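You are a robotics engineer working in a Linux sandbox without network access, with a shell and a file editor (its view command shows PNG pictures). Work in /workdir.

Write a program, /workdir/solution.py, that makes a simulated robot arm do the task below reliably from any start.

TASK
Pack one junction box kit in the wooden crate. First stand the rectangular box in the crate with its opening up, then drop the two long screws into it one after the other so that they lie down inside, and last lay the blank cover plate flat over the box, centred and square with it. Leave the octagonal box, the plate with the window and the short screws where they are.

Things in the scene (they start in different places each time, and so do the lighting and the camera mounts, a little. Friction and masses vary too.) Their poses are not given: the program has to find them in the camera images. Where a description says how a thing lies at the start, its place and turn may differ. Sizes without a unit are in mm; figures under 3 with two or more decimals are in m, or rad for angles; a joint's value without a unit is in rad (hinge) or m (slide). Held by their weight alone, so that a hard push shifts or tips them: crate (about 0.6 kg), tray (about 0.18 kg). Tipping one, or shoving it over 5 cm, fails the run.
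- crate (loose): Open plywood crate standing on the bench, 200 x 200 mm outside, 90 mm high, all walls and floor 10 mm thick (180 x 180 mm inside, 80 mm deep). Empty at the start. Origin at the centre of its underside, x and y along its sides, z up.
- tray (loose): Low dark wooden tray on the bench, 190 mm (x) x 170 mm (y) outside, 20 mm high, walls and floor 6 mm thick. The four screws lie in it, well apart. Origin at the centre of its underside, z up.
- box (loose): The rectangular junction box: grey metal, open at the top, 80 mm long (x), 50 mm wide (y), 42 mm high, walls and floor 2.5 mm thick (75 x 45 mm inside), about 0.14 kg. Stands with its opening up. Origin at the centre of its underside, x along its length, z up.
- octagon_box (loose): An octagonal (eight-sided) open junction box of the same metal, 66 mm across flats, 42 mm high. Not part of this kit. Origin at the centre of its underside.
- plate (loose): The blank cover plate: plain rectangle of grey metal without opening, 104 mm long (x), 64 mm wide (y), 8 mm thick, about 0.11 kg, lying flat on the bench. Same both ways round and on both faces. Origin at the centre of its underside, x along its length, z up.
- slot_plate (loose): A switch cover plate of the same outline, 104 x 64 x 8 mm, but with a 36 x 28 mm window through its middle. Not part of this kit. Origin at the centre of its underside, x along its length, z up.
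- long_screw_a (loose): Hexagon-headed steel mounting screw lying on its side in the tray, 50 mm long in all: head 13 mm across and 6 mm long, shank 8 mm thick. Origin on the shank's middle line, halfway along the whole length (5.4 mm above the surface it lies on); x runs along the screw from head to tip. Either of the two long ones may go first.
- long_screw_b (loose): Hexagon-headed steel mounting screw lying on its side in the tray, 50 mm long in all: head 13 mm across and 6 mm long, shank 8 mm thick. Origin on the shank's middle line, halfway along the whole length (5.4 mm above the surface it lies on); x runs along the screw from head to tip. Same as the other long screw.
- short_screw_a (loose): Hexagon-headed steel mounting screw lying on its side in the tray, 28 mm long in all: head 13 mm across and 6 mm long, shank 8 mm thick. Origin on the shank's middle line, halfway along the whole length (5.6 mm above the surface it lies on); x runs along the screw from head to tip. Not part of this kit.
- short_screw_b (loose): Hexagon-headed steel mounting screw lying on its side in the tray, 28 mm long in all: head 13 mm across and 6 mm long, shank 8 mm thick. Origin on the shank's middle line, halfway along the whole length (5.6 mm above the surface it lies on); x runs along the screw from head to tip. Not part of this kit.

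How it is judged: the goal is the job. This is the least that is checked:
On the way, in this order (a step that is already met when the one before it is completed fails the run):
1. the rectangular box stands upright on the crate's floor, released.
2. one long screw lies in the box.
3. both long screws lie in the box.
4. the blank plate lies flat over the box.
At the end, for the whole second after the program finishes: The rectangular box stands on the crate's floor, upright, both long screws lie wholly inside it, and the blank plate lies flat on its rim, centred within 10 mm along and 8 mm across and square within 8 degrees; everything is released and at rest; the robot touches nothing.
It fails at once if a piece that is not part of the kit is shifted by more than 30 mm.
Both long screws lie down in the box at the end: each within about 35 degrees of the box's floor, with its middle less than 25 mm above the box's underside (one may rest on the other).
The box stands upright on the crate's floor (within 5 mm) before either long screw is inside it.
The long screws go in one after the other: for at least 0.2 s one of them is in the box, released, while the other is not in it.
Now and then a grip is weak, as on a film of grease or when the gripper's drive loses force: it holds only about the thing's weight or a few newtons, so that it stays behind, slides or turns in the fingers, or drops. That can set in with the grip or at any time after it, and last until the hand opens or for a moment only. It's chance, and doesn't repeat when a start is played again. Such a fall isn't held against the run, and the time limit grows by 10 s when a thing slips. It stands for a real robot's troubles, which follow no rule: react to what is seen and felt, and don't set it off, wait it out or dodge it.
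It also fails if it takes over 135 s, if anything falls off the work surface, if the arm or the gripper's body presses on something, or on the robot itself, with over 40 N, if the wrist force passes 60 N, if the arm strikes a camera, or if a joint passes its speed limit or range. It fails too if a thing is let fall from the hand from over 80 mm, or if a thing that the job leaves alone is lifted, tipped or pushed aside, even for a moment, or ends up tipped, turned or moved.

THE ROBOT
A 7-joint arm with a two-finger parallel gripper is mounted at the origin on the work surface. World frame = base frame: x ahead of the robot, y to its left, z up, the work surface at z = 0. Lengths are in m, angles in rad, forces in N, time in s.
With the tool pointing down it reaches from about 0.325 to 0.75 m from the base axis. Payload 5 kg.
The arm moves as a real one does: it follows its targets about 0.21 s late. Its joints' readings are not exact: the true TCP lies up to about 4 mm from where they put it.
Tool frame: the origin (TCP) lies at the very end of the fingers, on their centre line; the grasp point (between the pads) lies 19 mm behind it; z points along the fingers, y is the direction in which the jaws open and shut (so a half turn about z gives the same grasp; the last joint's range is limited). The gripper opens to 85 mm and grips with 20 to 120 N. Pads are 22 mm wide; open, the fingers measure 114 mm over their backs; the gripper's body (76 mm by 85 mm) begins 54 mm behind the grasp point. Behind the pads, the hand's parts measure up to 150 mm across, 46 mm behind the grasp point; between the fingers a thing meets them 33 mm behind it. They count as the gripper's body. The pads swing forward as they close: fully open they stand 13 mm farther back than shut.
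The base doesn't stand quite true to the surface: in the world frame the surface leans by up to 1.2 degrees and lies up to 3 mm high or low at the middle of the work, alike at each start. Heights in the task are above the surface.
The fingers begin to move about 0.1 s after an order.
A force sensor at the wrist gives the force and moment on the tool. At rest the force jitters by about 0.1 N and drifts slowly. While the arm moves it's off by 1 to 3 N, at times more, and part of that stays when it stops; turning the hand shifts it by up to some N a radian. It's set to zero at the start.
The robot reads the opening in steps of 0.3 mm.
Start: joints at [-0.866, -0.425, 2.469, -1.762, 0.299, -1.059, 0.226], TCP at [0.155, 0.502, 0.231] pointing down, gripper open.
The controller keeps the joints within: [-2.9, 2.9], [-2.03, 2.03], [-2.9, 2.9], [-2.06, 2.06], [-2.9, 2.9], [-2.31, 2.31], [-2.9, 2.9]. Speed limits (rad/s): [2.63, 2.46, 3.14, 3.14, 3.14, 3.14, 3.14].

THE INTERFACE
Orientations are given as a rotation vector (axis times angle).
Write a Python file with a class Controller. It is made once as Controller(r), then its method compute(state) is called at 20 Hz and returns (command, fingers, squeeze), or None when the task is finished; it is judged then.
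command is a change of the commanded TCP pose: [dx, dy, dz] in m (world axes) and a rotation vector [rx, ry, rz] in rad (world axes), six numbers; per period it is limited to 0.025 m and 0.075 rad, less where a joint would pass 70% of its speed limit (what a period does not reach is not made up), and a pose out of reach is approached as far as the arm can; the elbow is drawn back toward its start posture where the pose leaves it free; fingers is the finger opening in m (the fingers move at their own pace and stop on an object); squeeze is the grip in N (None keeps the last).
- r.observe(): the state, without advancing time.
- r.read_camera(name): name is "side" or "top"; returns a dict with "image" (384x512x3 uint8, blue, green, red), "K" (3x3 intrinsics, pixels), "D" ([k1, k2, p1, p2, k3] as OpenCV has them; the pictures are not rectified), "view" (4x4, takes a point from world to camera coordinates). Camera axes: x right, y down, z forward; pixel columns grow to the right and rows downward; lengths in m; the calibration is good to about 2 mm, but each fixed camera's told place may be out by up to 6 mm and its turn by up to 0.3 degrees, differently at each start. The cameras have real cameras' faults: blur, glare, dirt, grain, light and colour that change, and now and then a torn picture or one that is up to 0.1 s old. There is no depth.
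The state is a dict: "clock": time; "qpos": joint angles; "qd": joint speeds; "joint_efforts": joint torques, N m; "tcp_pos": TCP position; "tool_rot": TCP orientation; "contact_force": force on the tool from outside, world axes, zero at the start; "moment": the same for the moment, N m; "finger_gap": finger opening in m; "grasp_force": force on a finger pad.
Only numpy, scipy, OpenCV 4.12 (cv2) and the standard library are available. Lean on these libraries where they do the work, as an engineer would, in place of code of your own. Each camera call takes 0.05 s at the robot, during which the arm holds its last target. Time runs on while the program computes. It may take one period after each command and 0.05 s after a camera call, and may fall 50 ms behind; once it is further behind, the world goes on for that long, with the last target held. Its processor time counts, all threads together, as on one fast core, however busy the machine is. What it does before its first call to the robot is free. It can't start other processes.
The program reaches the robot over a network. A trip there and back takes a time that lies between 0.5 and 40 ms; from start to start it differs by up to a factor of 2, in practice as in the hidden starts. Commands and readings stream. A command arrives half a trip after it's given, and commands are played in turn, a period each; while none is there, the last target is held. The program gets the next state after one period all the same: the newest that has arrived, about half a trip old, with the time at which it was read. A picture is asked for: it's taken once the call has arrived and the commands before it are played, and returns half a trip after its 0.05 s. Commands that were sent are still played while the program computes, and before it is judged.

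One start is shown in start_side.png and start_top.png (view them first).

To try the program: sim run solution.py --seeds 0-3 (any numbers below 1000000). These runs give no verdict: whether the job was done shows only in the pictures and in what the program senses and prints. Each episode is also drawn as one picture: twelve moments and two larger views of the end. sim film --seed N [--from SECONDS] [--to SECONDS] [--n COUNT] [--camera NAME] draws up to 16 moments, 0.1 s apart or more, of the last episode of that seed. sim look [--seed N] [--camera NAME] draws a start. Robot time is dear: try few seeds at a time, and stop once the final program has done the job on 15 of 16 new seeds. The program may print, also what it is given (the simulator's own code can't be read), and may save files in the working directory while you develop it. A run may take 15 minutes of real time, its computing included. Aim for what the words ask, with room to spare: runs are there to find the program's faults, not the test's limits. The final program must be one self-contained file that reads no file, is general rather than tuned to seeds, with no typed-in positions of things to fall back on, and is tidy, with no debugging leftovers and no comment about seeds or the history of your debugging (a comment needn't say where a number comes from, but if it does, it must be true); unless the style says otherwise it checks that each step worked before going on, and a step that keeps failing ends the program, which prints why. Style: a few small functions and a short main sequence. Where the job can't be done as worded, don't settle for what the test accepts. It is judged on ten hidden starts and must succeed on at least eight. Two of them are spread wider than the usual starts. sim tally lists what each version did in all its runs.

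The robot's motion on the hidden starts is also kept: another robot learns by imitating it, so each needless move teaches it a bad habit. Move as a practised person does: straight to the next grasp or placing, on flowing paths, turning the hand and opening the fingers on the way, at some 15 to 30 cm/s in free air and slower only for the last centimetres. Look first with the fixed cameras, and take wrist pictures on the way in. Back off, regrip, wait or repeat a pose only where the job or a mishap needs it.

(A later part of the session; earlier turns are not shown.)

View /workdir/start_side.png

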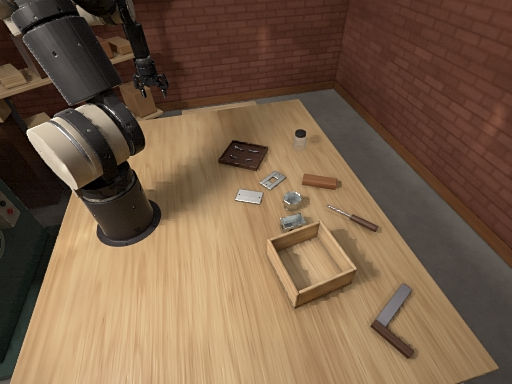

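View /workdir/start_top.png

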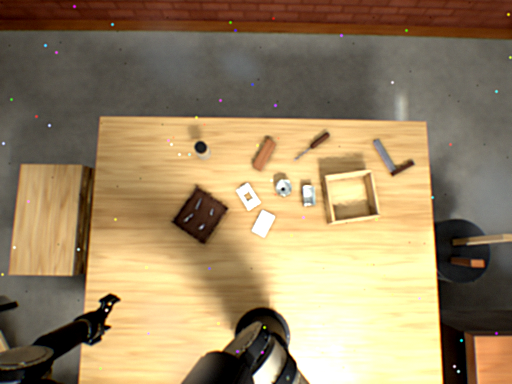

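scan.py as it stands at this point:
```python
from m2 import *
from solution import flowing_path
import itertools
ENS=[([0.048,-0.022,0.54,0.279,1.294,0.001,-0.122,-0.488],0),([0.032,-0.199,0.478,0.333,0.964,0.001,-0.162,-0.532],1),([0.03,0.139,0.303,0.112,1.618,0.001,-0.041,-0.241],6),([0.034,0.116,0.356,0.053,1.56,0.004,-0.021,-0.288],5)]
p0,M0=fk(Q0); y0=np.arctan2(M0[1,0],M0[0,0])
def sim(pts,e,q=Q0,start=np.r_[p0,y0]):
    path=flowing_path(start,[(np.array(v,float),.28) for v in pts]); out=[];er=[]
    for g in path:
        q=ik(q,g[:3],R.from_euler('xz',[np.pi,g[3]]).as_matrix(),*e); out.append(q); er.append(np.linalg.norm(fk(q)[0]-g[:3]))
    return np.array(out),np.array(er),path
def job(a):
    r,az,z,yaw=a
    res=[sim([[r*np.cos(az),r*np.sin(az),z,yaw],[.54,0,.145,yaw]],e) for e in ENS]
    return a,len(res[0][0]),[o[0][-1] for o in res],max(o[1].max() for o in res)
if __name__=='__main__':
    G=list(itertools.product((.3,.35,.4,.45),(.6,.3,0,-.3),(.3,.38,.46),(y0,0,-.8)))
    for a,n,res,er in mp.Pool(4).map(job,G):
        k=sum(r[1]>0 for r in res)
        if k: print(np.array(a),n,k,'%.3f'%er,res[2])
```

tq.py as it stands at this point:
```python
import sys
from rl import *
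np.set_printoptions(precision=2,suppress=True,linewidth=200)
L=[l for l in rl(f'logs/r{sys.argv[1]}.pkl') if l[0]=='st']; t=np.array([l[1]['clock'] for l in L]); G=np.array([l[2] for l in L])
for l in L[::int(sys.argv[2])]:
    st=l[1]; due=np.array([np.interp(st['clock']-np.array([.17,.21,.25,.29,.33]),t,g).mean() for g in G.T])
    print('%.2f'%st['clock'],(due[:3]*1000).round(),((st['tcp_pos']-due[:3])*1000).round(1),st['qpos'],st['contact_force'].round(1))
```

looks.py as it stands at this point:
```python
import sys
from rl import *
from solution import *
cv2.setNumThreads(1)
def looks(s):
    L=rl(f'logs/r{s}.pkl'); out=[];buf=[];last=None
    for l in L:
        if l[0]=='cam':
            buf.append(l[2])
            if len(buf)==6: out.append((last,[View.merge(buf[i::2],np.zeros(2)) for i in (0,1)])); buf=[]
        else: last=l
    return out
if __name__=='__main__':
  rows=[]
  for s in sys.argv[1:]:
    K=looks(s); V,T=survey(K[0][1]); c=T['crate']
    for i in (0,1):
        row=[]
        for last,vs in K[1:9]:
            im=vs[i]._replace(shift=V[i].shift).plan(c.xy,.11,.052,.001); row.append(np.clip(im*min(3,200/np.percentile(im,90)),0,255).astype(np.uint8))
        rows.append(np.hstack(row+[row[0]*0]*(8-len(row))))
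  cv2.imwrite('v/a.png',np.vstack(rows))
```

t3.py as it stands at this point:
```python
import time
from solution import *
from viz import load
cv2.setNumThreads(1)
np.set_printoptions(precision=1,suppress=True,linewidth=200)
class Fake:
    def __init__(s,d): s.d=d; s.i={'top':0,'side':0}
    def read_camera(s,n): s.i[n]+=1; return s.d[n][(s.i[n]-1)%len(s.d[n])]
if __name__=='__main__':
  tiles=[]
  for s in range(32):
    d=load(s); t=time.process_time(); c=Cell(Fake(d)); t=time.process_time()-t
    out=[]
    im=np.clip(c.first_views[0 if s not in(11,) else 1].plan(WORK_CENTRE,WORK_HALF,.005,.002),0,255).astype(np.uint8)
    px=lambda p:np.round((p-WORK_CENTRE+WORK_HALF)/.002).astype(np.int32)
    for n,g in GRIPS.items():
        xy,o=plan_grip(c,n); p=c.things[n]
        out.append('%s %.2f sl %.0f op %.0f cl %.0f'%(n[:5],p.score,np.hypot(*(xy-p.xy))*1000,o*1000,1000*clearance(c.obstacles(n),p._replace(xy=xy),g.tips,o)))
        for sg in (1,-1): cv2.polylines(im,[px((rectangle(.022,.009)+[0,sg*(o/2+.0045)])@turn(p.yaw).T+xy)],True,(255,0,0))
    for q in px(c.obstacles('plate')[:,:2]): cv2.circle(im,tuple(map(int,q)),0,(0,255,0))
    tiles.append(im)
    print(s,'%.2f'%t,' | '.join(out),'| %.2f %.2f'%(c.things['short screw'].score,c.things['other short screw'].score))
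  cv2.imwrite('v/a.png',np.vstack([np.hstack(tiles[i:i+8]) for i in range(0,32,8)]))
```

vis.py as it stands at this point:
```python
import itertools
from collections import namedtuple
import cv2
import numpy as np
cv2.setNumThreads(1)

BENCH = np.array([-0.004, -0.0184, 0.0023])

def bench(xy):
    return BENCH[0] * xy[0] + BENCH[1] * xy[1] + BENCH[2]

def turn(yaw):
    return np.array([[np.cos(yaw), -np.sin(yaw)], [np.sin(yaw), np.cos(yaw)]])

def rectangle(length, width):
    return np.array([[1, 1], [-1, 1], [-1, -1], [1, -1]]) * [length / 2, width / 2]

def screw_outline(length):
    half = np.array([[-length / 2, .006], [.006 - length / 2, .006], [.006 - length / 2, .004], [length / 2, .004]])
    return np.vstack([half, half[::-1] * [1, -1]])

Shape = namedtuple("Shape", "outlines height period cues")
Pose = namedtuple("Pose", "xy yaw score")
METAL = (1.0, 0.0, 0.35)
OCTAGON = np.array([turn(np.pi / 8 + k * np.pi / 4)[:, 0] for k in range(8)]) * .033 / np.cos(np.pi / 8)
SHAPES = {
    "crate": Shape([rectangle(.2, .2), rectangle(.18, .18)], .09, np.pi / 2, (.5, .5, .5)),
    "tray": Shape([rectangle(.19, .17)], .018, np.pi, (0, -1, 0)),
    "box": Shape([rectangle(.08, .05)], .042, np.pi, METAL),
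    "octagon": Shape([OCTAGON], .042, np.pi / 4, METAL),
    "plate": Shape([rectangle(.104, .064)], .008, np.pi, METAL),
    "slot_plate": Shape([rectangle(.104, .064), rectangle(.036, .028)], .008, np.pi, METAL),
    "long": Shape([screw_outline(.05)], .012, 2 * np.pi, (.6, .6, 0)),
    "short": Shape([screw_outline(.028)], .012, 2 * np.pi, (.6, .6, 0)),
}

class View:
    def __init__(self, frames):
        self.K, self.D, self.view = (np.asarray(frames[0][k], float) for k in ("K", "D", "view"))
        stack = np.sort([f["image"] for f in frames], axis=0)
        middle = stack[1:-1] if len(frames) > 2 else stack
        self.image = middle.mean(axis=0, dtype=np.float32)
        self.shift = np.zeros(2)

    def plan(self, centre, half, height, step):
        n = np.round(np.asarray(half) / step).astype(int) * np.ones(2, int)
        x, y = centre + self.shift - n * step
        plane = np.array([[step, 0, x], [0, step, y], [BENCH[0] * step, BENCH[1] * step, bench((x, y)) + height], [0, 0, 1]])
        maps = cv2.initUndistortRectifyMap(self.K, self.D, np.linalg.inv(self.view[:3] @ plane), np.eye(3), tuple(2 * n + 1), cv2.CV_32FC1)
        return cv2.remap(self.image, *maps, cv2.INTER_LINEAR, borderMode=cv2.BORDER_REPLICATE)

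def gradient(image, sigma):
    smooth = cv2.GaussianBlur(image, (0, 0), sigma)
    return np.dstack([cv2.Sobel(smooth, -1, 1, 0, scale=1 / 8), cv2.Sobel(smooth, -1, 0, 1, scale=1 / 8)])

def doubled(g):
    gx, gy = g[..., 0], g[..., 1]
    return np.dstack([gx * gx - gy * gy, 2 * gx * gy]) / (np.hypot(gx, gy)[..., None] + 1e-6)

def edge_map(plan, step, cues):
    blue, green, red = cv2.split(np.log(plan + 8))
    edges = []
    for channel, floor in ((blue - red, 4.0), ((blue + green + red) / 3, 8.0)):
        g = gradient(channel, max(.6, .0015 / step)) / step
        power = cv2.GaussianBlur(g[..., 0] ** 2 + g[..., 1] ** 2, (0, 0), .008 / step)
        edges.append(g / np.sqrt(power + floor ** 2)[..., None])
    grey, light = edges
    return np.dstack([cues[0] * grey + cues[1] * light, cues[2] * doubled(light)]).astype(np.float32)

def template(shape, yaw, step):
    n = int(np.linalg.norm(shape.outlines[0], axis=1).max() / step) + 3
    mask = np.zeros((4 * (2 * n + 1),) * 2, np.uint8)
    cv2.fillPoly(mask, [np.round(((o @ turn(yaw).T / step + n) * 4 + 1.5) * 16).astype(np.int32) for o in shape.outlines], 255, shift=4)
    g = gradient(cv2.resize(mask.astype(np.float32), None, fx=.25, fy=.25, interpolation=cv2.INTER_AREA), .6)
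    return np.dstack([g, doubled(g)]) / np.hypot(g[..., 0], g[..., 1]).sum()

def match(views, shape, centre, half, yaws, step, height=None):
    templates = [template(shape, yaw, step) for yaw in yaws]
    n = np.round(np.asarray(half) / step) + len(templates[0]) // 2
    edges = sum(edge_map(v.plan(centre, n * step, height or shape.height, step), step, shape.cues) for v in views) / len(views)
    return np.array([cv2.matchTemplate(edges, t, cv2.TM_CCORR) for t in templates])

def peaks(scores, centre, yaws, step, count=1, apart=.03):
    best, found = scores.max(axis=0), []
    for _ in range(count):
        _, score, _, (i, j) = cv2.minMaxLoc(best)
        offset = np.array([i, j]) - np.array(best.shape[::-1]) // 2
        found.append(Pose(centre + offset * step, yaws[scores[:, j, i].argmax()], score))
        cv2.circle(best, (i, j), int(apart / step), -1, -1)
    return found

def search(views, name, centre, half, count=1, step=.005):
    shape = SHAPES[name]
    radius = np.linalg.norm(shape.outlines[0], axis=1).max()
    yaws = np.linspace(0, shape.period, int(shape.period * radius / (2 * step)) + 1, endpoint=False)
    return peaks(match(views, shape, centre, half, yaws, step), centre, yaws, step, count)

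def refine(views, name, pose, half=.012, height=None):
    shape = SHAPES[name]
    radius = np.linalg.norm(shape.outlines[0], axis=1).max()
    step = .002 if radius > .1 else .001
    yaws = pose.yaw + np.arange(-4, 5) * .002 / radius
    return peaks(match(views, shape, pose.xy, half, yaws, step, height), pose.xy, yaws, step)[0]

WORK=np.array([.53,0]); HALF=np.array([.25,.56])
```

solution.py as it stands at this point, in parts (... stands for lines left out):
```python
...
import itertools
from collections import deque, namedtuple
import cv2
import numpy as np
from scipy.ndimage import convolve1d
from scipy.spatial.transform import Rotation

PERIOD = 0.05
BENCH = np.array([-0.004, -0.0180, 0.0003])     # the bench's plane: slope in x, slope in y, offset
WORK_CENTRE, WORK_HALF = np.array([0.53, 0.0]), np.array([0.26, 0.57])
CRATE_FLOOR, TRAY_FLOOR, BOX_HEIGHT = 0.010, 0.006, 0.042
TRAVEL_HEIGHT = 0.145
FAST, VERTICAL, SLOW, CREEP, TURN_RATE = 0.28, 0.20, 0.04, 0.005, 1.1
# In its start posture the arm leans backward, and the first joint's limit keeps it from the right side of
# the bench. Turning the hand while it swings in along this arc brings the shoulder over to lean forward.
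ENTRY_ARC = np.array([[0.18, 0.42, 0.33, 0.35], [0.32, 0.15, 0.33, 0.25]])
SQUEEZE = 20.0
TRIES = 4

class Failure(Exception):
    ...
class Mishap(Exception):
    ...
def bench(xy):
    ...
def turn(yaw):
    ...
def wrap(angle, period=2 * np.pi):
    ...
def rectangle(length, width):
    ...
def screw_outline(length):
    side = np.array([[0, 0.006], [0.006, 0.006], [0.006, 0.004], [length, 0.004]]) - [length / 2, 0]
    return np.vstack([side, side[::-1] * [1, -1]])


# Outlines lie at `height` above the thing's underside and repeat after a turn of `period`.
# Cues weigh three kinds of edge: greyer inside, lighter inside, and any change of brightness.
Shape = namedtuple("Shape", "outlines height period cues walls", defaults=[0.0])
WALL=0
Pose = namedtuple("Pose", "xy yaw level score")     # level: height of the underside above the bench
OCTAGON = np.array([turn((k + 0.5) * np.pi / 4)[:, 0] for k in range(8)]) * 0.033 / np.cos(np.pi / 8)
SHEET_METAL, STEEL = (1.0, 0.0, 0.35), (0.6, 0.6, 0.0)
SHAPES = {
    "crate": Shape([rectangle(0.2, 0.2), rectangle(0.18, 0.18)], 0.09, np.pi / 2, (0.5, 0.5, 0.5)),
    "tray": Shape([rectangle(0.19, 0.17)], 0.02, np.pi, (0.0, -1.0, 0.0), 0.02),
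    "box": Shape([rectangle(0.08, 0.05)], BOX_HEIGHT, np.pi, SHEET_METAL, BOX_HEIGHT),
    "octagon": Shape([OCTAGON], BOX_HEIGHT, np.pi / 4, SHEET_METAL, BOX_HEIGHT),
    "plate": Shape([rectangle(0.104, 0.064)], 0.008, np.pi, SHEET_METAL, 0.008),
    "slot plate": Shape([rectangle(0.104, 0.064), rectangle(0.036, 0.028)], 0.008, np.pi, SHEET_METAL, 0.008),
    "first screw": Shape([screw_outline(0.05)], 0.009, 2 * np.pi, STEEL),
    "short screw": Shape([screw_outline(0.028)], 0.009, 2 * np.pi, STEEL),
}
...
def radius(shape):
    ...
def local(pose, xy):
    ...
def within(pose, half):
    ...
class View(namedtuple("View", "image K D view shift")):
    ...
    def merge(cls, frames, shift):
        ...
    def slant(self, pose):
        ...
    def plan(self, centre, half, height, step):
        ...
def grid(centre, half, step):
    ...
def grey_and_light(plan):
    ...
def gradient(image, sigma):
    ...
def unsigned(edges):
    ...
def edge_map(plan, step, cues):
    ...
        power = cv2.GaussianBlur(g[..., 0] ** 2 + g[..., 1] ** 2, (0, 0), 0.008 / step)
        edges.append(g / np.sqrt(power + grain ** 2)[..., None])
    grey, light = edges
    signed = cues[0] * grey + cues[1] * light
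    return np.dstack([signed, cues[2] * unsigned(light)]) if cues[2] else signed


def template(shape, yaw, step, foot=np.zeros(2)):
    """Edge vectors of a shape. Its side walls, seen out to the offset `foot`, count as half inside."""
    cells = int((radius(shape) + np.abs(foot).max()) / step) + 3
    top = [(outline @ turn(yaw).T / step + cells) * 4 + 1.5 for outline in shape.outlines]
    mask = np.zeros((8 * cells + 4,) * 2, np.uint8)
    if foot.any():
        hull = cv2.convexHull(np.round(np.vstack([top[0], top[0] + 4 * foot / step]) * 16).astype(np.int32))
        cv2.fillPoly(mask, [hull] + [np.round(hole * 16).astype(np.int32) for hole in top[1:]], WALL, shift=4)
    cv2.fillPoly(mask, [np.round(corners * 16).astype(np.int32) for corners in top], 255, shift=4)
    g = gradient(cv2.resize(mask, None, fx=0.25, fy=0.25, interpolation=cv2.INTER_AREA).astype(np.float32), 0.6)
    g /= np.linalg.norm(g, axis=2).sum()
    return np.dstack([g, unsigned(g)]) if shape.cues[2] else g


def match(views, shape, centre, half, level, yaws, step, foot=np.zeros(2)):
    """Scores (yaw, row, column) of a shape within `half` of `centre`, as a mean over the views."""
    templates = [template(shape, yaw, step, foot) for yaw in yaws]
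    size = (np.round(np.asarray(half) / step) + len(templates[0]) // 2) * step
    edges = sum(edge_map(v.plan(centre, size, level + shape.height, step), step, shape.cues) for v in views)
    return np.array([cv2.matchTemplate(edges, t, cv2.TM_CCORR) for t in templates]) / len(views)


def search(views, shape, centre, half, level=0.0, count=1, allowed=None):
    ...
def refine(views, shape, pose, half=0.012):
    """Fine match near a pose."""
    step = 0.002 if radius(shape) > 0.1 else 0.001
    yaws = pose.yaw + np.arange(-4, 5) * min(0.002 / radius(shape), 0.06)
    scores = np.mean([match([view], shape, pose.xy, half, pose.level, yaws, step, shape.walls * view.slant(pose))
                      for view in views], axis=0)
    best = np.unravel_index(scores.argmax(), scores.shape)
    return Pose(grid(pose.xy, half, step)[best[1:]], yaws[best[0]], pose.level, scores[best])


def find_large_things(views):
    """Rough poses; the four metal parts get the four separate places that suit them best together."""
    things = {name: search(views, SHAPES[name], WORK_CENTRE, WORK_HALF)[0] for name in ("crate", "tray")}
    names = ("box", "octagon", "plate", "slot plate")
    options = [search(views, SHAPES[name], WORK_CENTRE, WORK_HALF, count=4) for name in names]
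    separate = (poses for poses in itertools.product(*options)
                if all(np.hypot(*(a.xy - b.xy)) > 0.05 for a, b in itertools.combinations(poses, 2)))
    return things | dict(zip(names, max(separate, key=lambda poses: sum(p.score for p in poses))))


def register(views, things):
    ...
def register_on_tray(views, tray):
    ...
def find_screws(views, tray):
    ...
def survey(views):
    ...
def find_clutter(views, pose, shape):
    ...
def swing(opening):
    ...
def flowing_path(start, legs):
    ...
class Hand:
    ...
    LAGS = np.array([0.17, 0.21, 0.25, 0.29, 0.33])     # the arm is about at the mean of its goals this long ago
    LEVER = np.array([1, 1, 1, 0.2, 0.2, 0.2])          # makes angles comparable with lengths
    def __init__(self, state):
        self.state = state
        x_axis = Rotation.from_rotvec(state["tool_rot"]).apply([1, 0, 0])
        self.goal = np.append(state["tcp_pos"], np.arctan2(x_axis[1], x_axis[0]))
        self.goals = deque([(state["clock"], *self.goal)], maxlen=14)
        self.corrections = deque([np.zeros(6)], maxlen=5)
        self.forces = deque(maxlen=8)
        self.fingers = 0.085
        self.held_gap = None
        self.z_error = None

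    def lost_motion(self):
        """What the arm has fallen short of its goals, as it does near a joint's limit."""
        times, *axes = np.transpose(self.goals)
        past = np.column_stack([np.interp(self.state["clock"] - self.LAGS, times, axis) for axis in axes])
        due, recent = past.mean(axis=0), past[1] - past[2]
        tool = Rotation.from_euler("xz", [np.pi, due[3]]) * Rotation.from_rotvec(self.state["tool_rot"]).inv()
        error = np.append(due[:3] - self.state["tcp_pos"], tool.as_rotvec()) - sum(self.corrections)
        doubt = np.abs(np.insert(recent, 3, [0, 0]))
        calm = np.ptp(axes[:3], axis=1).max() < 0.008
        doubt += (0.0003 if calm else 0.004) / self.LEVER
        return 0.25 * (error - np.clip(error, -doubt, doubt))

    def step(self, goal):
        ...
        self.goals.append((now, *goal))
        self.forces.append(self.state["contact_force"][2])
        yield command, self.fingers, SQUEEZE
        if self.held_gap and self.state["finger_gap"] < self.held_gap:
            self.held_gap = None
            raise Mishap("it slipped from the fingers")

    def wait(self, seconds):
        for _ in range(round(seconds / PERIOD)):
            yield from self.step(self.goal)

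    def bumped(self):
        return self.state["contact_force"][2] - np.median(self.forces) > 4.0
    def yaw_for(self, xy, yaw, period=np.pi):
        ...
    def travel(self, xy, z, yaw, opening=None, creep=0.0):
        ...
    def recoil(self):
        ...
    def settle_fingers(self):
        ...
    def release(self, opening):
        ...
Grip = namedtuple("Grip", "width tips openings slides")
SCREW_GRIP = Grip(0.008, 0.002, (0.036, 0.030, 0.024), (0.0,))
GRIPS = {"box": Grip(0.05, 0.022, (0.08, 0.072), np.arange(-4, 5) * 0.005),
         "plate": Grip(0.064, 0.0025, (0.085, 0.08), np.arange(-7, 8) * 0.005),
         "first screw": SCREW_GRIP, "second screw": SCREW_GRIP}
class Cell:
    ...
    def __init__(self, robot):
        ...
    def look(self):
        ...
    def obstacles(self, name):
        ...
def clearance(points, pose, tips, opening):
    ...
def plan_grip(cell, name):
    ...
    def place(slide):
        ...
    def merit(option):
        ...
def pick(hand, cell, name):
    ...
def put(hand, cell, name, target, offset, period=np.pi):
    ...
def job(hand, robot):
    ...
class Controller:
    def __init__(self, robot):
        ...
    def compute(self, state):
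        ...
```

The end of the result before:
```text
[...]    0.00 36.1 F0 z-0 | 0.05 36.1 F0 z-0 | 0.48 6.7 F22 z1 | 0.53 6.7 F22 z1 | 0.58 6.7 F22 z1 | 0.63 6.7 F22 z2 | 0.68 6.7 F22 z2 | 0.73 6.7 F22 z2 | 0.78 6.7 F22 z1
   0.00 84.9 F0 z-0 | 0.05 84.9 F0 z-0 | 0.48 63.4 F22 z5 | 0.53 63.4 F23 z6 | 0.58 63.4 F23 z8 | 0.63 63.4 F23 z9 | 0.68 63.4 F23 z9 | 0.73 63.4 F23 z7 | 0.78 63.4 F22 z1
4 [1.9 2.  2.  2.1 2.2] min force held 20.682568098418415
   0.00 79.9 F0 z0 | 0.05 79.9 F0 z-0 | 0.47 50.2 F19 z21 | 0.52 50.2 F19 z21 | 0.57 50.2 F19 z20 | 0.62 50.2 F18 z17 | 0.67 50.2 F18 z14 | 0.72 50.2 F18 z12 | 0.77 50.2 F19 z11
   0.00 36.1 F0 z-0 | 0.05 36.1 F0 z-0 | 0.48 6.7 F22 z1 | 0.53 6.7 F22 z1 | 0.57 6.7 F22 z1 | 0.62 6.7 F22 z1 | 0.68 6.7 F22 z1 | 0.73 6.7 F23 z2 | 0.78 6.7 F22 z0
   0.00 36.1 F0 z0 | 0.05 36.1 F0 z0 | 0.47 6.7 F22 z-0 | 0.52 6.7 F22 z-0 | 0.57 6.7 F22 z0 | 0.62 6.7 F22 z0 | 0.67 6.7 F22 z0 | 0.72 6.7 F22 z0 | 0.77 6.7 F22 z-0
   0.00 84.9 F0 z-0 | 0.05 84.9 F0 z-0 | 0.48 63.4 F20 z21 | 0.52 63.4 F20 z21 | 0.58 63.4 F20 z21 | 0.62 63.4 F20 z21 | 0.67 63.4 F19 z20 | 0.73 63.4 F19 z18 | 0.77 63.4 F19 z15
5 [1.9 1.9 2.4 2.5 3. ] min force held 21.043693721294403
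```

```bash
cd /workdir && cat > aside.py <<'E'
from scan import *
from solution import ENTRY_ARC
for e in ENS[:2]:
  for xy in ([.5,-.4],[.42,-.1],[.68,.05],[.5,.42]):
    q,er,path=sim([*ENTRY_ARC,[*xy,.145,0.]],e); q=q[-1]; g=path[-1]
    for r,z in ((.42,.2),(.48,.2)):
        b=min(np.arctan2(xy[1],xy[0])+.55,1.35)
        q2,er,p2=sim([[r*np.cos(b),r*np.sin(b),z,.55],[*xy,.145,0]],e,q,g)
        print(xy,r,z,'err %.3f'%er.max(),'margin',(LIM-np.abs(q2)).min(0).round(2),q2[-1])
E
python aside.py; python tq.py 4 20 | head -50; python looks.py 4
```

View /workdir/v/a.png

```text
[0.5, -0.4] 0.42 0.2 err 0.000 margin [1.56 1.26 1.54 0.   2.18 1.   2.56] [-1.223  0.752  1.07  -1.505 -0.674 -1.288 -0.076]
[0.5, -0.4] 0.48 0.2 err 0.000 margin [1.58 1.24 1.48 0.01 2.14 0.96 2.84] [-1.318  0.795  1.24  -1.555 -0.764 -1.348  0.005]
[0.42, -0.1] 0.42 0.2 err 0.000 margin [2.47 1.69 2.37 0.01 2.72 1.36 2.82] [-0.391  0.338  0.36  -2.006 -0.16  -0.825  0.06 ]
[0.42, -0.1] 0.48 0.2 err 0.000 margin [2.42 1.7  2.14 0.02 2.68 1.3  2.74] [-0.475  0.318  0.466 -2.042 -0.193 -0.823  0.102]
[0.68, 0.05] 0.42 0.2 err 0.000 margin [2.26 1.12 1.41 0.   2.04 0.84 2.1 ] [-0.455  0.871  1.157 -1.328 -0.786 -1.426  0.66 ]
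[0.68, 0.05] 0.48 0.2 err 0.000 margin [2.33 1.12 1.36 0.   2.04 0.84 2.08] [-0.512  0.903  1.272 -1.363 -0.854 -1.472  0.709]
[0.5, 0.42] 0.42 0.2 err 0.000 margin [2.21 1.17 1.36 0.   2.06 0.88 1.43] [ 0.124  0.799  1.148 -1.471 -0.735 -1.346  1.321]
[0.5, 0.42] 0.48 0.2 err 0.000 margin [2.66 1.17 1.31 0.   2.06 0.88 1.41] [ 0.049  0.843  1.294 -1.512 -0.816 -1.406  1.389]
[0.5, -0.4] 0.42 0.2 err 0.000 margin [1.56 1.26 1.54 0.   2.18 0.99 2.56] [-1.223  0.752  1.07  -1.505 -0.674 -1.288 -0.076]
[0.5, -0.4] 0.48 0.2 err 0.000 margin [1.57 1.23 1.46 0.   2.12 0.95 2.85] [-1.331  0.803  1.265 -1.562 -0.778 -1.359  0.017]
[0.42, -0.1] 0.42 0.2 err 0.000 margin [2.44 1.7  2.33 0.   2.71 1.37 2.81] [-0.442  0.325  0.424 -2.028 -0.18  -0.824  0.086]
[0.42, -0.1] 0.48 0.2 err 0.000 margin [2.41 1.71 2.03 0.   2.66 1.31 2.7 ] [-0.487  0.315  0.48  -2.047 -0.197 -0.823  0.108]
[0.68, 0.05] 0.42 0.2 err 0.000 margin [2.26 1.12 1.4  0.   2.04 0.83 2.1 ] [-0.446  0.867  1.139 -1.323 -0.776 -1.42   0.653]
[0.68, 0.05] 0.48 0.2 err 0.000 margin [2.33 1.12 1.34 0.   2.04 0.83 2.08] [-0.517  0.907  1.283 -1.366 -0.861 -1.477  0.714]
[0.5, 0.42] 0.42 0.2 err 0.001 margin [2.2  1.16 1.33 0.   2.05 0.88 1.43] [ 0.134  0.795  1.131 -1.466 -0.725 -1.34   1.313]
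[0.5, 0.42] 0.48 0.2 err 0.000 margin [2.65 1.16 1.28 0.   2.05 0.88 1.41] [ 0.043  0.847  1.305 -1.515 -0.822 -1.411  1.394]
0.00 [155. 502. 231.] [ 0.  0. -0.] [-0.87 -0.43  2.47 -1.76  0.3  -1.06  0.23] [0. 0. 0.]
2.52 [170. 453. 290.] [0.9 1.9 0.8] [-0.58 -0.26  2.1  -1.83  0.25 -1.18  0.71] [-0.4  0.4  0.3]
3.52 [265. 256. 330.] [-0.5  4.3  0.5] [-0.39 -0.36  1.22 -1.97  0.35 -1.32  0.42] [-0.8  1.2  0.2]
4.53 [413.  43. 253.] [-2.   2.   1.9] [-0.69 -0.    1.08 -2.05  0.   -1.1   0.63] [ 0.7  2.2 -0.4]
5.53 [ 544. -105.  106.] [-2.3  1.4 -0.5] [-0.74  0.6   0.93 -1.86 -0.57 -0.99  1.38] [ 1.2  1.5 -1.1]
6.53 [ 544. -106.   19.] [ 0.3 -0.4  1.1] [-0.7   0.76  0.85 -1.9  -0.77 -0.84  1.52] [1.2 1.6 0.1]
7.90 [ 544. -106.   89.] [ 1.2 -1.2  0.8] [-0.76  0.63  0.96 -1.88 -0.63 -0.96  1.44] [ 1.9  2.6 -1.2]
8.90 [543.  96. 141.] [-1.1 -0.3 -0.9] [-0.55  0.57  1.2  -1.9  -0.6  -1.1   1.41] [ 1.2  3.  -1.5]
9.90 [542. 225.  42.] [-4.1  3.4  0.2] [-0.29  0.85  1.17 -1.86 -0.89 -1.09  1.49] [-1.1  1.2 -1.8]
10.90 [542. 225.  25.] [0.2 0.1 0.3] [-0.28  0.88  1.15 -1.86 -0.94 -1.06  1.51] [0.1 1.6 0.2]
11.90 [542. 222. 112.] [ 1.9 -0.3  0.5] [-0.35  0.73  1.27 -1.83 -0.77 -1.18  1.43] [-0.5  1.2  1.1]
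12.90 [571. -19. 143.] [1.2 2.5 2.9] [-0.78  0.63  1.26 -1.84 -0.66 -1.18  1.25] [0.6 1.3 0.8]
13.90 [ 602. -274.  131.] [0.1 3.  1.3] [-1.03  0.85  1.22 -1.48 -0.81 -1.37  1.08] [1.  1.4 0.4]
14.90 [ 603. -281.   12.] [ 0.6 -0.7  2.1] [-1.    1.03  1.12 -1.52 -0.97 -1.21  1.14] [ 1.1  1.7 -0.1]
15.90 [ 603. -281.    8.] [ 0.1 -0.   0.1] [-0.99  1.04  1.1  -1.52 -0.97 -1.2   1.14] [0.6 1.4 0.8]
17.27 [ 603. -281.   71.] [ 0.9 -1.2  1.6] [-1.01  0.94  1.15 -1.49 -0.88 -1.29  1.1 ] [1.1 0.7 0. ]
18.27 [ 582. -110.  145.] [ 0.7 -3.9  1.2] [-0.94  0.71  1.32 -1.76 -0.72 -1.26  1.22] [ 0.6  1.9 -1.7]
19.27 [549. 168. 140.] [ 0.6 -3.9  0.8] [-0.53  0.7   1.41 -1.87 -0.74 -1.24  1.43] [ 0.2  1.5 -0.8]
20.27 [542. 225.  33.] [ 0.5 -0.1  2.3] [-0.33  0.89  1.24 -1.88 -0.96 -1.12  1.54] [0.4 1.5 0.2]
21.27 [542. 225.  42.] [-1.8  0.9 -0.6] [-0.32  0.87  1.22 -1.87 -0.93 -1.12  1.52] [-0.1  2.1 -0.7]
22.27 [545.  95. 141.] [2.5 2.8 3.1] [-0.6   0.6   1.29 -1.9  -0.64 -1.14  1.52] [ 1.3  1.2 -1.8]
23.27 [ 550. -185.  147.] [2.5 3.6 3.8] [-0.97  0.61  1.13 -1.76 -0.6  -1.16  1.69] [2.4 2.6 0.2]
24.27 [ 553. -317.   46.] [-0.2  0.2  2.2] [-1.09  0.9   1.07 -1.62 -0.85 -1.16  1.91] [ 1.3  1.  -0.1]
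25.27 [ 553. -317.   11.] [0.2 0.  0.1] [-1.09  0.97  1.07 -1.64 -0.93 -1.12  1.95] [1.4 1.5 0.1]
26.64 [ 553. -317.   12.] [-0.   0.3  0.2] [-1.1   0.97  1.08 -1.64 -0.94 -1.13  1.95] [1.6 1.2 0.5]
27.64 [ 553. -301.  140.] [ 0.7  0.8 -2.2] [-1.16  0.78  1.24 -1.62 -0.76 -1.31  1.87] [ 0.3 -0.6 -0. ]
28.64 [547. -33. 144.] [ 0.1 -3.1  0.5] [-0.96  0.66  1.48 -1.96 -0.71 -1.21  1.74] [0.7 0.8 1.7]
29.64 [542. 219. 119.] [-1.3 -0.8  0.3] [-0.46  0.81  1.47 -1.87 -0.84 -1.29  1.53] [ 0.9  2.3 -0.2]
30.64 [542. 225.  32.] [ 0.4 -0.2  0.8] [-0.35  0.92  1.28 -1.89 -0.99 -1.15  1.56] [ 0.3  1.9 -0.3]
31.64 [542. 224. 101.] [1.  0.5 0.1] [-0.37  0.78  1.33 -1.85 -0.83 -1.2   1.47] [-0.8  1.5  0.8]
32.64 [457.  14. 143.] [5.7 8.7 2.9] [-0.43  0.34  0.79 -2.06 -0.32 -0.87  0.1 ] [-0.9  0.4  0.2]
33.64 [434. -42.  10.] [-2.2  4.1  0.7] [-0.12  0.64  0.21 -2.06 -0.27 -0.47 -0.36] [-0.2  0.6 -0.4]
35.02 [434. -42.  -4.] [ 0.4  2.3 -0. ] [-0.11  0.68  0.18 -2.06 -0.29 -0.43 -0.35] [-2.5  1.8 21.1]
36.02 [435. -40. 114.] [ 2.1 -0.4 -0.3] [-0.18  0.42  0.28 -2.   -0.17 -0.74 -0.43] [-0.1 -1.5 -0.2]
37.02 [524. 179. 139.] [ 0.3 -3.3  2.3] [ 0.09  0.55  0.49 -1.66 -0.3  -1.    0.77] [ 0.6  1.6 -1.1]
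38.02 [542. 225.  45.] [0.5 0.9 1.4] [-0.02  0.76  0.76 -1.73 -0.63 -0.92  1.25] [ 0.3  1.4 -1. ]
39.02 [542. 225.  75.] [-1.8  0.4 -1.5] [-0.17  0.73  0.98 -1.78 -0.7  -1.03  1.33] [-0.   1.8 -0.6]
```

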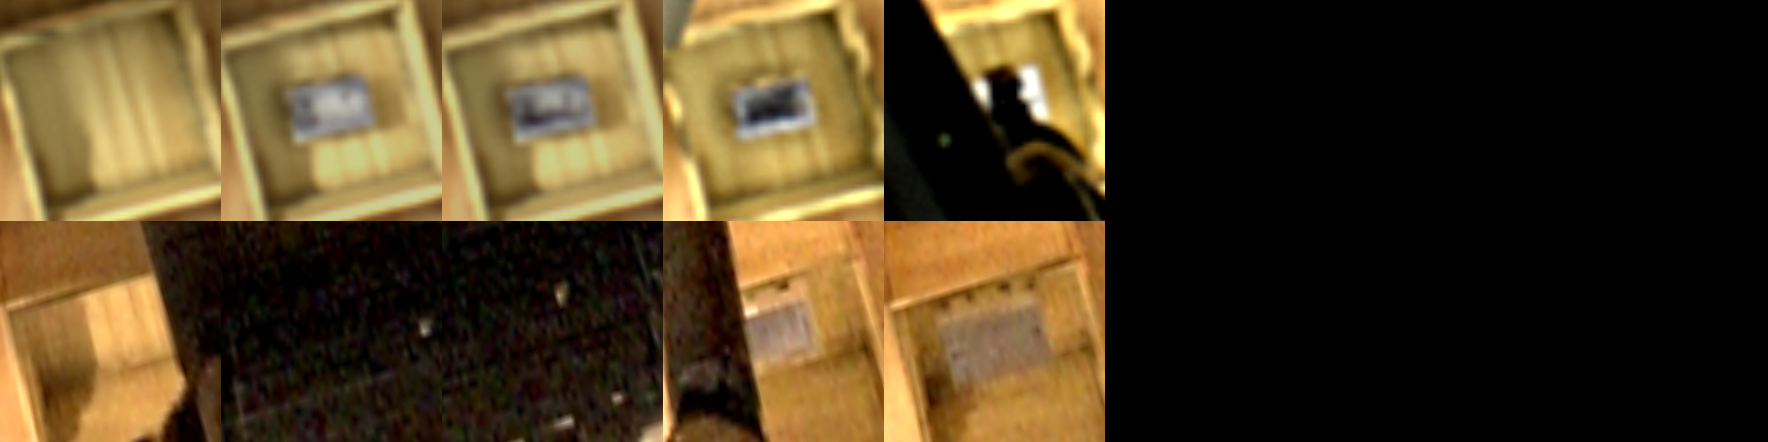

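```bash
cd /workdir && cp solution.py draft.py && python - <<'E'
s=open('solution.py').read()
def rep(a,b):
    global s
    assert s.count(a)==1,(a,s.count(a))
    s=s.replace(a,b)
rep('''FAST, VERTICAL, SLOW, CREEP, TURN_RATE = 0.28, 0.20, 0.04, 0.005, 1.1''','''FAST, VERTICAL, SLOW, TURN_RATE = 0.28, 0.20, 0.04, 1.1''')
rep('''CRATE_FLOOR, TRAY_FLOOR, BOX_HEIGHT = 0.010, 0.006, 0.042
''','''CRATE_FLOOR, TRAY_FLOOR, BOX_HEIGHT = 0.010, 0.006, 0.042
BOX_RIM = CRATE_FLOOR + BOX_HEIGHT
''')
rep('''Shape = namedtuple("Shape", "outlines height period cues walls", defaults=[0.0])
WALL=0
''','''Shape = namedtuple("Shape", "outlines height period cues")
''')
rep('(0.0, -1.0, 0.0), 0.02)','(0.0, -1.0, 0.0))')
s=s.replace('SHEET_METAL, BOX_HEIGHT)','SHEET_METAL)').replace('SHEET_METAL, 0.008)','SHEET_METAL)')
a=s.index('    def slant'); b=s.index('    def plan(')
s=s[:a]+s[b:]
a=s.index('def template'); b=s.index('    g = gradient(cv2.resize')
s=s[:a]+'''def template(shape, yaw, step):
    """Edge vectors of a shape's outlines, drawn four times finer than the plan view."""
    cells = int(radius(shape) / step) + 3
    outlines = [(outline @ turn(yaw).T / step + cells) * 4 + 1.5 for outline in shape.outlines]
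    mask = np.zeros((8 * cells + 4,) * 2, np.uint8)
    cv2.fillPoly(mask, [np.round(corners * 16).astype(np.int32) for corners in outlines], 255, shift=4)
'''+s[b:]
rep('yaws, step, foot=np.zeros(2)):','yaws, step):')
rep('template(shape, yaw, step, foot)','template(shape, yaw, step)')
rep('''    scores = np.mean([match([view], shape, pose.xy, half, pose.level, yaws, step, shape.walls * view.slant(pose))
                      for view in views], axis=0)
''','''    scores = match(views, shape, pose.xy, half, pose.level, yaws, step)
''')
rep('''def find_large_things(views):''','''def refine_apart(views, shape, pose):
    """Fine match in each view by itself; returns their mean, in which a poor match counts for little."""
    poses = [refine([view], shape, pose, 0.007) for view in views]
    x, y, yaw = np.average([[*p.xy, p.yaw] for p in poses], axis=0, weights=[p.score ** 4 + 1e-9 for p in poses])
    return Pose(np.array([x, y]), yaw, pose.level, np.mean([p.score for p in poses]))


def find_large_things(views):''')
a=s.index('        self.forces = deque(maxlen=8)'); b=s.index('    def lost_motion')
s=s[:a]+'''        self.forces = deque(maxlen=8)
        self.fingers = 0.085
        self.held_gap = None        # while something is held: the gap below which it is gone
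        self.lead_in = [(pose, FAST) for pose in ENTRY_ARC]

'''+s[b:]
s=s[:s.index('    def wait(self')]+'''    def follow(self, legs):
        path = flowing_path(self.goal, legs)
        for goal in [*path, *[path[-1]] * 3]:
            yield from self.step(goal)

    def above(self):
        """The pose at travel height over the present one."""
        return np.array([*self.goal[:2], max(self.goal[2], bench(self.goal) + TRAVEL_HEIGHT), self.goal[3]])

    def stand_aside(self):
        """Rise and swing to the left, which clears both cameras' view of where the hand was."""
        bearing = np.arctan2(self.goal[1], self.goal[0])
        angle = min(0.55, 1.35 - bearing)
        aside = np.array([*turn(bearing + angle)[:, 0] * 0.48, 0.2, self.goal[3] + angle])
        yield from self.follow([(self.above(), VERTICAL), (aside, FAST)])

    def yaw_for(self, xy, yaw, period=np.pi):
        """Of the turns alike to `yaw`, the nearest one that keeps the last joint well within its range."""
        now = ENTRY_ARC[-1, 3] if self.lead_in else self.goal[3]
        options = now + wrap(yaw - now, period) + period * np.arange(-2, 3)
        options = options[np.abs(options - np.arctan2(xy[1], xy[0]) - 0.2) < 2.0]
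        return options[np.abs(options - now).argmin()]

    def travel(self, xy, z, yaw, opening=None):
        """Up, across and down to a height over the bench. Returns how far short of it a touch stopped the hand."""
        top, hover, end = bench(xy) + np.array([TRAVEL_HEIGHT, z + 0.012, z])
        legs, self.lead_in = self.lead_in or [(self.above(), VERTICAL)], []
        legs += [(np.array([*xy, height, yaw]), speed) for height, speed in ((top, FAST), (hover, VERTICAL), (end, SLOW))]
        path, patience = flowing_path(self.goal, legs), 20
        for count, goal in enumerate([*path, *[path[-1]] * 20]):
            if opening and goal[2] > top - 0.02:
                self.fingers = opening
            lowering = goal[2] <= self.goal[2] and np.hypot(*(goal[:2] - xy)) < 0.002
            while lowering and goal[2] < hover and patience and np.hypot(*(self.state["tcp_pos"][:2] - xy)) > 0.005:
                patience -= 1
                yield from self.step(self.goal)
            yield from self.step(goal)
            height = self.state["tcp_pos"][2]
            if lowering and self.state["contact_force"][2] - np.median(self.forces) > 6.0:
                yield from self.recoil(height)
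                return height - end
            if count > len(path) and height - end < 0.0012:
                break
        return 0.0

    def recoil(self, contact):
        """Take the load off a contact at once and come to rest just above it."""
        for above in (0.005, 0.005, 0.003, 0.003, 0.003, 0.003):
            yield from self.step(np.array([*self.goal[:2], contact + above, self.goal[3]]))

    def hold(self, width):
        """Let the closing fingers come to rest and check that they have a firm grip on a thing of this width."""
        for _ in range(20):
            before = self.state["finger_gap"]
            yield from self.step(self.goal)
            if abs(self.state["finger_gap"] - before) < 0.0005:
                break
        if not -0.003 < self.state["finger_gap"] - width < 0.007:
            raise Mishap("the fingers did not close on it")
        if self.state["grasp_force"] < SQUEEZE / 3:
            raise Mishap("the grip is weak")
        self.held_gap = width - 0.004

    def release(self):
        self.held_gap, self.fingers = None, min(self.state["finger_gap"] + 0.016, 0.085)
        for _ in range(40):
            yield from self.step(self.goal)
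            if self.state["finger_gap"] > self.fingers - 0.008 and self.state["grasp_force"] < 1.0:
                return
        raise Failure("the fingers do not open")


# ---------------------------------------------------------------- the job

# width: between the pads; tips: their height over the thing's underside; slides: allowed shifts along it
Grip = namedtuple("Grip", "width tips openings slides")
SCREW_GRIP = Grip(0.008, 0.0028, (0.036, 0.030, 0.024), (0.0,))
GRIPS = {"box": Grip(0.05, 0.022, (0.08, 0.072), np.arange(-4, 5) * 0.005),
         "plate": Grip(0.064, 0.0025, (0.085, 0.08), np.arange(-7, 8) * 0.005),
         "first screw": SCREW_GRIP, "second screw": SCREW_GRIP}
SCREW_LANES = {"first screw": -0.008, "second screw": 0.008}        # side by side in the box


class Cell:
    """The cameras and what is known of the things."""

    def __init__(self, robot):
        self.robot = robot
        self.shifts = [np.zeros(2), np.zeros(2)]
        self.first_views, self.first_things = survey(self.look())
        self.shifts = [view.shift for view in self.first_views]
        self.things = dict(self.first_things)
        self.box_sightings = []

    def look(self):
        frames = [[self.robot.read_camera(name) for name in ("top", "side")] for _ in range(3)]
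        return [View.merge(shots, shift) for shots, shift in zip(zip(*frames), self.shifts)]

    def obstacles(self, name):
        """Points (x, y, top) on everything but the named thing."""
        points = []
        for other, pose in self.things.items():
            for outline in SHAPES[other].outlines if other != name else ():
                edge = np.linspace(outline, np.roll(outline, 1, axis=0), 20).reshape(-1, 2)
                top = pose.level + SHAPES[other].height
                points.append(np.insert(edge @ turn(pose.yaw).T + pose.xy, 2, top, axis=1))
        if self.things[name] is self.first_things[name] and self.things[name].level == 0:
            points.append(np.insert(find_clutter(self.first_views, self.things[name], SHAPES[name]), 2, 0.01, axis=1))
        return np.vstack(points)

    def target(self, name):
        """Where a thing is to be let go. The fingers are too thick to open inside the box."""
        box = self.things["box"]
        if name == "box":
            return self.things["crate"]._replace(level=CRATE_FLOOR)
        if name == "plate":
            return box._replace(level=BOX_RIM)
        return box._replace(xy=box.xy + turn(box.yaw)[:, 1] * SCREW_LANES[name], level=BOX_RIM + 0.002)

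    def is_packed(self, name):
        pose, box = self.things[name], self.things["box"]
        if name == "box":
            return pose.level == CRATE_FLOOR and within(self.things["crate"], 0.03)(pose.xy)
        square = abs(wrap(pose.yaw - box.yaw, np.pi)) < 0.11
        return pose.level >= BOX_RIM and square and within(box, [0.008, 0.01])(pose.xy)

    def check_box(self, views):
        """See that the box stands in the crate, and where along its length, which the grip left open."""
        box, crate = self.things["box"], self.things["crate"]
        clarity = [[refine([view], SHAPES["crate"], crate, 0.004).score for view in pair]
                   for pair in zip(views, self.first_views)]
        seen = [refine([view], SHAPES["box"], box, 0.018)
                for view, (now, first) in zip(views, clarity) if now > 0.8 * first]
        self.box_sightings += [p for p in seen if p.score > 1.2 and abs(local(box, p.xy)[1]) < 0.012]
        if self.box_sightings:
            xy = np.average([p.xy for p in self.box_sightings], 0, [(p.score - 1) ** 2 for p in self.box_sightings])
            self.things["box"] = box._replace(xy=box.xy + turn(box.yaw)[:, 0] * local(box, xy)[0])
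        elif len(seen) == 2 and max(p.score for p in seen) < 0.7:
            raise Failure("the box is not seen standing in the crate")

    def check_plate(self):
        seen = [refine([view], SHAPES["plate"], self.things["plate"], 0.02) for view in self.look()]
        self.things["plate"] = max(seen, key=lambda pose: pose.score)
        if self.things["plate"].score < 0.95 or not self.is_packed("plate"):
            raise Mishap("it is not seen to lie true on the box")

    def surfaces(self, name):
        """The levels on which a thing may have come to lie, each with a test for its extent."""
        crate, tray, box = (within(self.things[other], half) for other, half in
                            (("crate", 0.095), ("tray", [0.092, 0.082]), ("box", [0.04, 0.025])))
        levels = [(0.0, lambda xy: ~crate(xy) & ~tray(xy)), (TRAY_FLOOR, tray),
                  (CRATE_FLOOR, crate if name == "box" else lambda xy: crate(xy) & ~box(xy))]
        return levels + [(BOX_RIM, box)] * (name == "plate")

    def find_again(self, name, near):
        """A lost thing's pose, or None. Look-alikes that were there from the start are passed over."""
        views, shape, first = self.look(), SHAPES[name], self.first_things[name]
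        spots = [spot for level, extent in self.surfaces(name) for spot in search(views, shape, near, 0.2, level, 3, extent)]
        poses = [refine_apart(views, shape, spot) for spot in spots if spot.score > 0]
        for pose in sorted(poses, key=lambda pose: -pose.score):
            if pose.score < 0.6 * first.score:
                break
            if np.hypot(*(pose.xy - first.xy)) < 0.02 or refine_apart(self.first_views, shape, pose).score < 0.75 * pose.score:
                return pose
        return None


def clearance(points, pose, tips, opening):
    """Least distance from the open hand at a pose to the obstacles that rise above its fingertips."""
    rise = points[:, 2] - pose.level - tips
    half_x = np.interp(rise, [0, 0.035, 0.06, 0.073], [0.011, 0.014, 0.02, 0.04])
    half_y = np.interp(rise, [0, 0.03, 0.055], [0.012 + opening / 2, 0.0145 + opening / 2, 0.063 + opening / 7])
    gaps = np.abs(local(pose, points[:, :2])) - np.column_stack([half_x, half_y])
    return gaps.max(axis=1)[rise > -0.002].min(initial=1.0)


def plan_grip(cell, name):
    """The grip point and opening that are as central and as wide as the neighbours allow."""
    pose, grip, points = cell.things[name], GRIPS[name], cell.obstacles(name)
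    options = []
    for slide, opening in itertools.product(grip.slides, grip.openings):
        xy = pose.xy + turn(pose.yaw)[:, 0] * slide
        room = clearance(points, pose._replace(xy=xy), grip.tips, opening)
        options.append((min(room, 0.008) + 0.3 * opening - 0.1 * abs(slide), room, xy, opening))
    _, room, xy, opening = max(options, key=lambda option: option[0])
    if room < -0.012:
        raise Failure(f"there is no room to grip the {name}")
    return xy, opening


def pick(hand, cell, name):
    """Grip a thing; returns how far its centre lies from the hand's, along the hand's x axis."""
    pose, grip = cell.things[name], GRIPS[name]
    xy, opening = plan_grip(cell, name)
    yaw = hand.yaw_for(xy, pose.yaw)
    if (yield from hand.travel(xy, pose.level + grip.tips - swing(grip.width), yaw, opening)) > 0.004:
        raise Mishap("a finger came down on something")
    hand.fingers = 0.0
    yield from hand.step(hand.goal)
    if name == "box" or pose.level == BOX_RIM:
        yield from hand.follow([])
    else:
        cell.check_box(cell.look())     # while the fingers close
    yield from hand.hold(grip.width)
    return (pose.xy - xy) @ turn(yaw)[:, 0]


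def put(hand, cell, name, offset):
    grip, target = GRIPS[name], cell.target(name)
    yaw = hand.yaw_for(target.xy, target.yaw, np.pi / 2 if name == "box" else np.pi)
    z = target.level + 0.0015 + grip.tips - swing(grip.width)
    if (yield from hand.travel(target.xy - offset * turn(yaw)[:, 0], z, yaw)) > 0.035:
        raise Failure(f"something is in the way of the {name}")
    yield from hand.release()
    cell.things[name] = target._replace(yaw=yaw)
    if name == "plate":
        yield from hand.follow([(hand.above() + [0, 0, 0.04, 0], VERTICAL)])
        cell.check_plate()


def recover(hand, cell, name):
    """Let go, clear the view and find the thing again."""
    near = hand.state["tcp_pos"][:2]
    yield from hand.release()
    for _ in range(2):
        yield from hand.stand_aside()
        pose = cell.find_again(name, near)
        if pose is None and name in SCREW_LANES and within(cell.things["box"], 0.06)(near):
            pose = cell.target(name)        # lost over the box and seen nowhere else: it fell in
        if pose is not None:
            cell.things[name] = pose
            return
    raise Failure(f"the {name} is lost, or does not lie flat")


def pack(hand, cell, name):
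    for _ in range(TRIES):
        try:
            offset = yield from pick(hand, cell, name)
            yield from put(hand, cell, name, offset)
            return
        except Mishap as mishap:
            print(f"The {name}: {mishap}.")
        yield from recover(hand, cell, name)
        if cell.is_packed(name):
            return
    raise Failure(f"the {name} could not be packed in {TRIES} tries")


def job(hand, robot):
    cell = Cell(robot)
    for name in ("box", "first screw", "second screw", "plate"):
        yield from pack(hand, cell, name)


class Controller:
    def __init__(self, robot):
        cv2.setNumThreads(1)
        self.hand = Hand(robot.observe())
        self.steps = job(self.hand, robot)

    def compute(self, state):
        self.hand.state = state
        try:
            return next(self.steps, None)
        except Failure as reason:
            print(f"Stopped: {reason}.")
            return None
'''
open('solution.py','w').write(s)
E
python t3.py
```

```text
0 1.20 box 1.56 sl 0 op 80 cl 53 | plate 2.04 sl 25 op 85 cl 12 | first 1.23 sl 0 op 36 cl 23 | secon 1.16 sl 0 op 36 cl 14 | 1.07 1.04
1 1.17 box 1.32 sl 0 op 80 cl 59 | plate 1.74 sl 0 op 85 cl 41 | first 1.03 sl 0 op 36 cl 19 | secon 1.08 sl 0 op 36 cl 16 | 0.94 1.07
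2 1.18 box 1.49 sl 0 op 80 cl 49 | plate 1.86 sl 0 op 85 cl 17 | first 1.43 sl 0 op 30 cl 9 | secon 1.61 sl 0 op 24 cl 6 | 1.27 1.23
3 1.16 box 1.28 sl 0 op 80 cl 18 | plate 1.99 sl 30 op 85 cl 11 | first 1.43 sl 0 op 36 cl 17 | secon 1.19 sl 0 op 36 cl 10 | 1.24 1.24
4 1.17 box 1.39 sl 0 op 80 cl 46 | plate 1.91 sl 0 op 85 cl 13 | first 1.47 sl 0 op 36 cl 9 | secon 1.26 sl 0 op 36 cl 10 | 1.24 1.14
5 1.22 box 1.51 sl 0 op 80 cl 35 | plate 1.93 sl 0 op 85 cl 44 | first 1.34 sl 0 op 36 cl 12 | secon 1.27 sl 0 op 36 cl 13 | 0.95 0.95
6 1.17 box 1.32 sl 0 op 80 cl 63 | plate 1.87 sl 0 op 85 cl 35 | first 1.51 sl 0 op 36 cl 19 | secon 1.38 sl 0 op 36 cl 10 | 1.27 1.31
7 1.21 box 1.32 sl 0 op 80 cl 63 | plate 1.90 sl 0 op 85 cl 67 | first 1.21 sl 0 op 36 cl 12 | secon 1.18 sl 0 op 36 cl 15 | 1.35 1.18
8 1.17 box 1.41 sl 0 op 80 cl 63 | plate 1.77 sl 0 op 85 cl 33 | first 1.53 sl 0 op 36 cl 8 | secon 1.14 sl 0 op 36 cl 13 | 1.24 1.03
9 1.17 box 1.32 sl 0 op 80 cl 39 | plate 1.74 sl 0 op 85 cl 9 | first 1.31 sl 0 op 36 cl 17 | secon 1.23 sl 0 op 36 cl 8 | 1.10 1.16
10 1.15 box 1.49 sl 0 op 80 cl 102 | plate 1.69 sl 0 op 85 cl 22 | first 1.33 sl 0 op 36 cl 24 | secon 1.34 sl 0 op 36 cl 18 | 1.27 1.35
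11 1.16 box 0.79 sl 0 op 80 cl 23 | plate 0.87 sl 0 op 85 cl 15 | first 1.40 sl 0 op 36 cl 8 | secon 1.43 sl 0 op 36 cl 6 | 1.29 1.28
12 1.14 box 1.52 sl 0 op 80 cl 105 | plate 1.87 sl 0 op 85 cl 50 | first 1.17 sl 0 op 36 cl 6 | secon 1.11 sl 0 op 36 cl 10 | 1.17 1.14
13 1.15 box 1.60 sl 0 op 80 cl 55 | plate 2.01 sl 0 op 85 cl 17 | first 1.10 sl 0 op 36 cl 20 | secon 1.12 sl 0 op 36 cl 13 | 1.18 1.14
14 1.20 box 1.62 sl 0 op 80 cl 123 | plate 1.98 sl 0 op 85 cl 16 | first 1.31 sl 0 op 30 cl 7 | secon 1.35 sl 0 op 36 cl 12 | 1.20 1.10
15 1.18 box 1.48 sl 0 op 80 cl 102 | plate 1.74 sl 0 op 85 cl 35 | first 1.35 sl 0 op 36 cl 7 | secon 1.39 sl 0 op 36 cl 17 | 1.27 1.39
16 1.21 box 1.49 sl 0 op 80 cl 58 | plate 1.80 sl 0 op 85 cl 23 | first 1.27 sl 0 op 36 cl 9 | secon 1.03 sl 0 op 36 cl 16 | 1.16 1.39
17 1.17 box 1.42 sl 0 op 80 cl 23 | plate 1.79 sl 0 op 85 cl 29 | first 1.42 sl 0 op 30 cl 7 | secon 1.22 sl 0 op 24 cl 2 | 1.07 1.12
18 1.14 box 1.44 sl 0 op 80 cl 112 | plate 1.35 sl 0 op 85 cl 43 | first 1.18 sl 0 op 36 cl 17 | secon 1.09 sl 0 op 36 cl 12 | 1.16 1.28
19 1.14 box 1.43 sl 0 op 80 cl 86 | plate 1.88 sl 0 op 85 cl 36 | first 1.32 sl 0 op 36 cl 14 | secon 1.12 sl 0 op 36 cl 13 | 1.20 1.09
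20 1.15 box 1.57 sl 20 op 80 cl 8 | plate 1.52 sl 0 op 85 cl 35 | first 1.35 sl 0 op 36 cl 23 | secon 1.19 sl 0 op 36 cl 17 | 1.16 1.30
21 1.17 box 1.45 sl 0 op 80 cl 47 | plate 2.04 sl 0 op 85 cl 30 | first 1.45 sl 0 op 36 cl 19 | secon 1.23 sl 0 op 36 cl 10 | 1.20 1.14
22 1.18 box 1.39 sl 0 op 80 cl 120 | plate 2.01 sl 0 op 85 cl 40 | first 1.20 sl 0 op 36 cl 11 | secon 1.12 sl 0 op 36 cl 22 | 1.21 1.13
23 1.19 box 1.31 sl 0 op 80 cl 97 | plate 1.93 sl 0 op 85 cl 21 | first 1.38 sl 0 op 36 cl 17 | secon 1.27 sl 0 op 24 cl 9 | 1.29 1.28
24 1.20 box 1.42 sl 0 op 80 cl 94 | plate 2.07 sl 0 op 85 cl 58 | first 1.43 sl 0 op 36 cl 8 | secon 1.23 sl 0 op 36 cl 11 | 1.46 1.17
25 1.19 box 1.34 sl 0 op 80 cl 158 | plate 1.72 sl 0 op 85 cl 64 | first 1.51 sl 0 op 36 cl 22 | secon 1.47 sl 0 op 36 cl 10 | 1.18 1.16
26 1.20 box 1.55 sl 0 op 80 cl 8 | plate 1.89 sl 0 op 85 cl 36 | first 1.51 sl 0 op 36 cl 12 | secon 1.36 sl 0 op 24 cl 7 | 1.48 1.47
27 1.21 box 1.51 sl 0 op 80 cl 16 | plate 1.54 sl 0 op 85 cl 53 | first 1.29 sl 0 op 36 cl 22 | secon 1.24 sl 0 op 36 cl 15 | 1.24 1.32
28 1.21 box 1.55 sl 0 op 80 cl 130 | plate 1.73 sl 0 op 85 cl 35 | first 1.58 sl 0 op 36 cl 12 | secon 1.54 sl 0 op 36 cl 10 | 1.42 1.40
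29 1.19 box 1.40 sl 0 op 80 cl 60 | plate 1.76 sl 0 op 85 cl 8 | first 1.14 sl 0 op 36 cl 14 | secon 1.05 sl 0 op 36 cl 14 | 0.96 0.86
30 1.20 box 1.38 sl 0 op 80 cl 69 | plate 1.90 sl 0 op 85 cl 32 | first 1.38 sl 0 op 36 cl 20 | secon 1.46 sl 0 op 36 cl 9 | 1.27 1.21
31 1.17 box 1.54 sl 0 op 80 cl 63 | plate 1.63 sl 20 op 85 cl 8 | first 1.31 sl 0 op 36 cl 17 | secon 1.19 sl 0 op 36 cl 6 | 1.26 1.25
```

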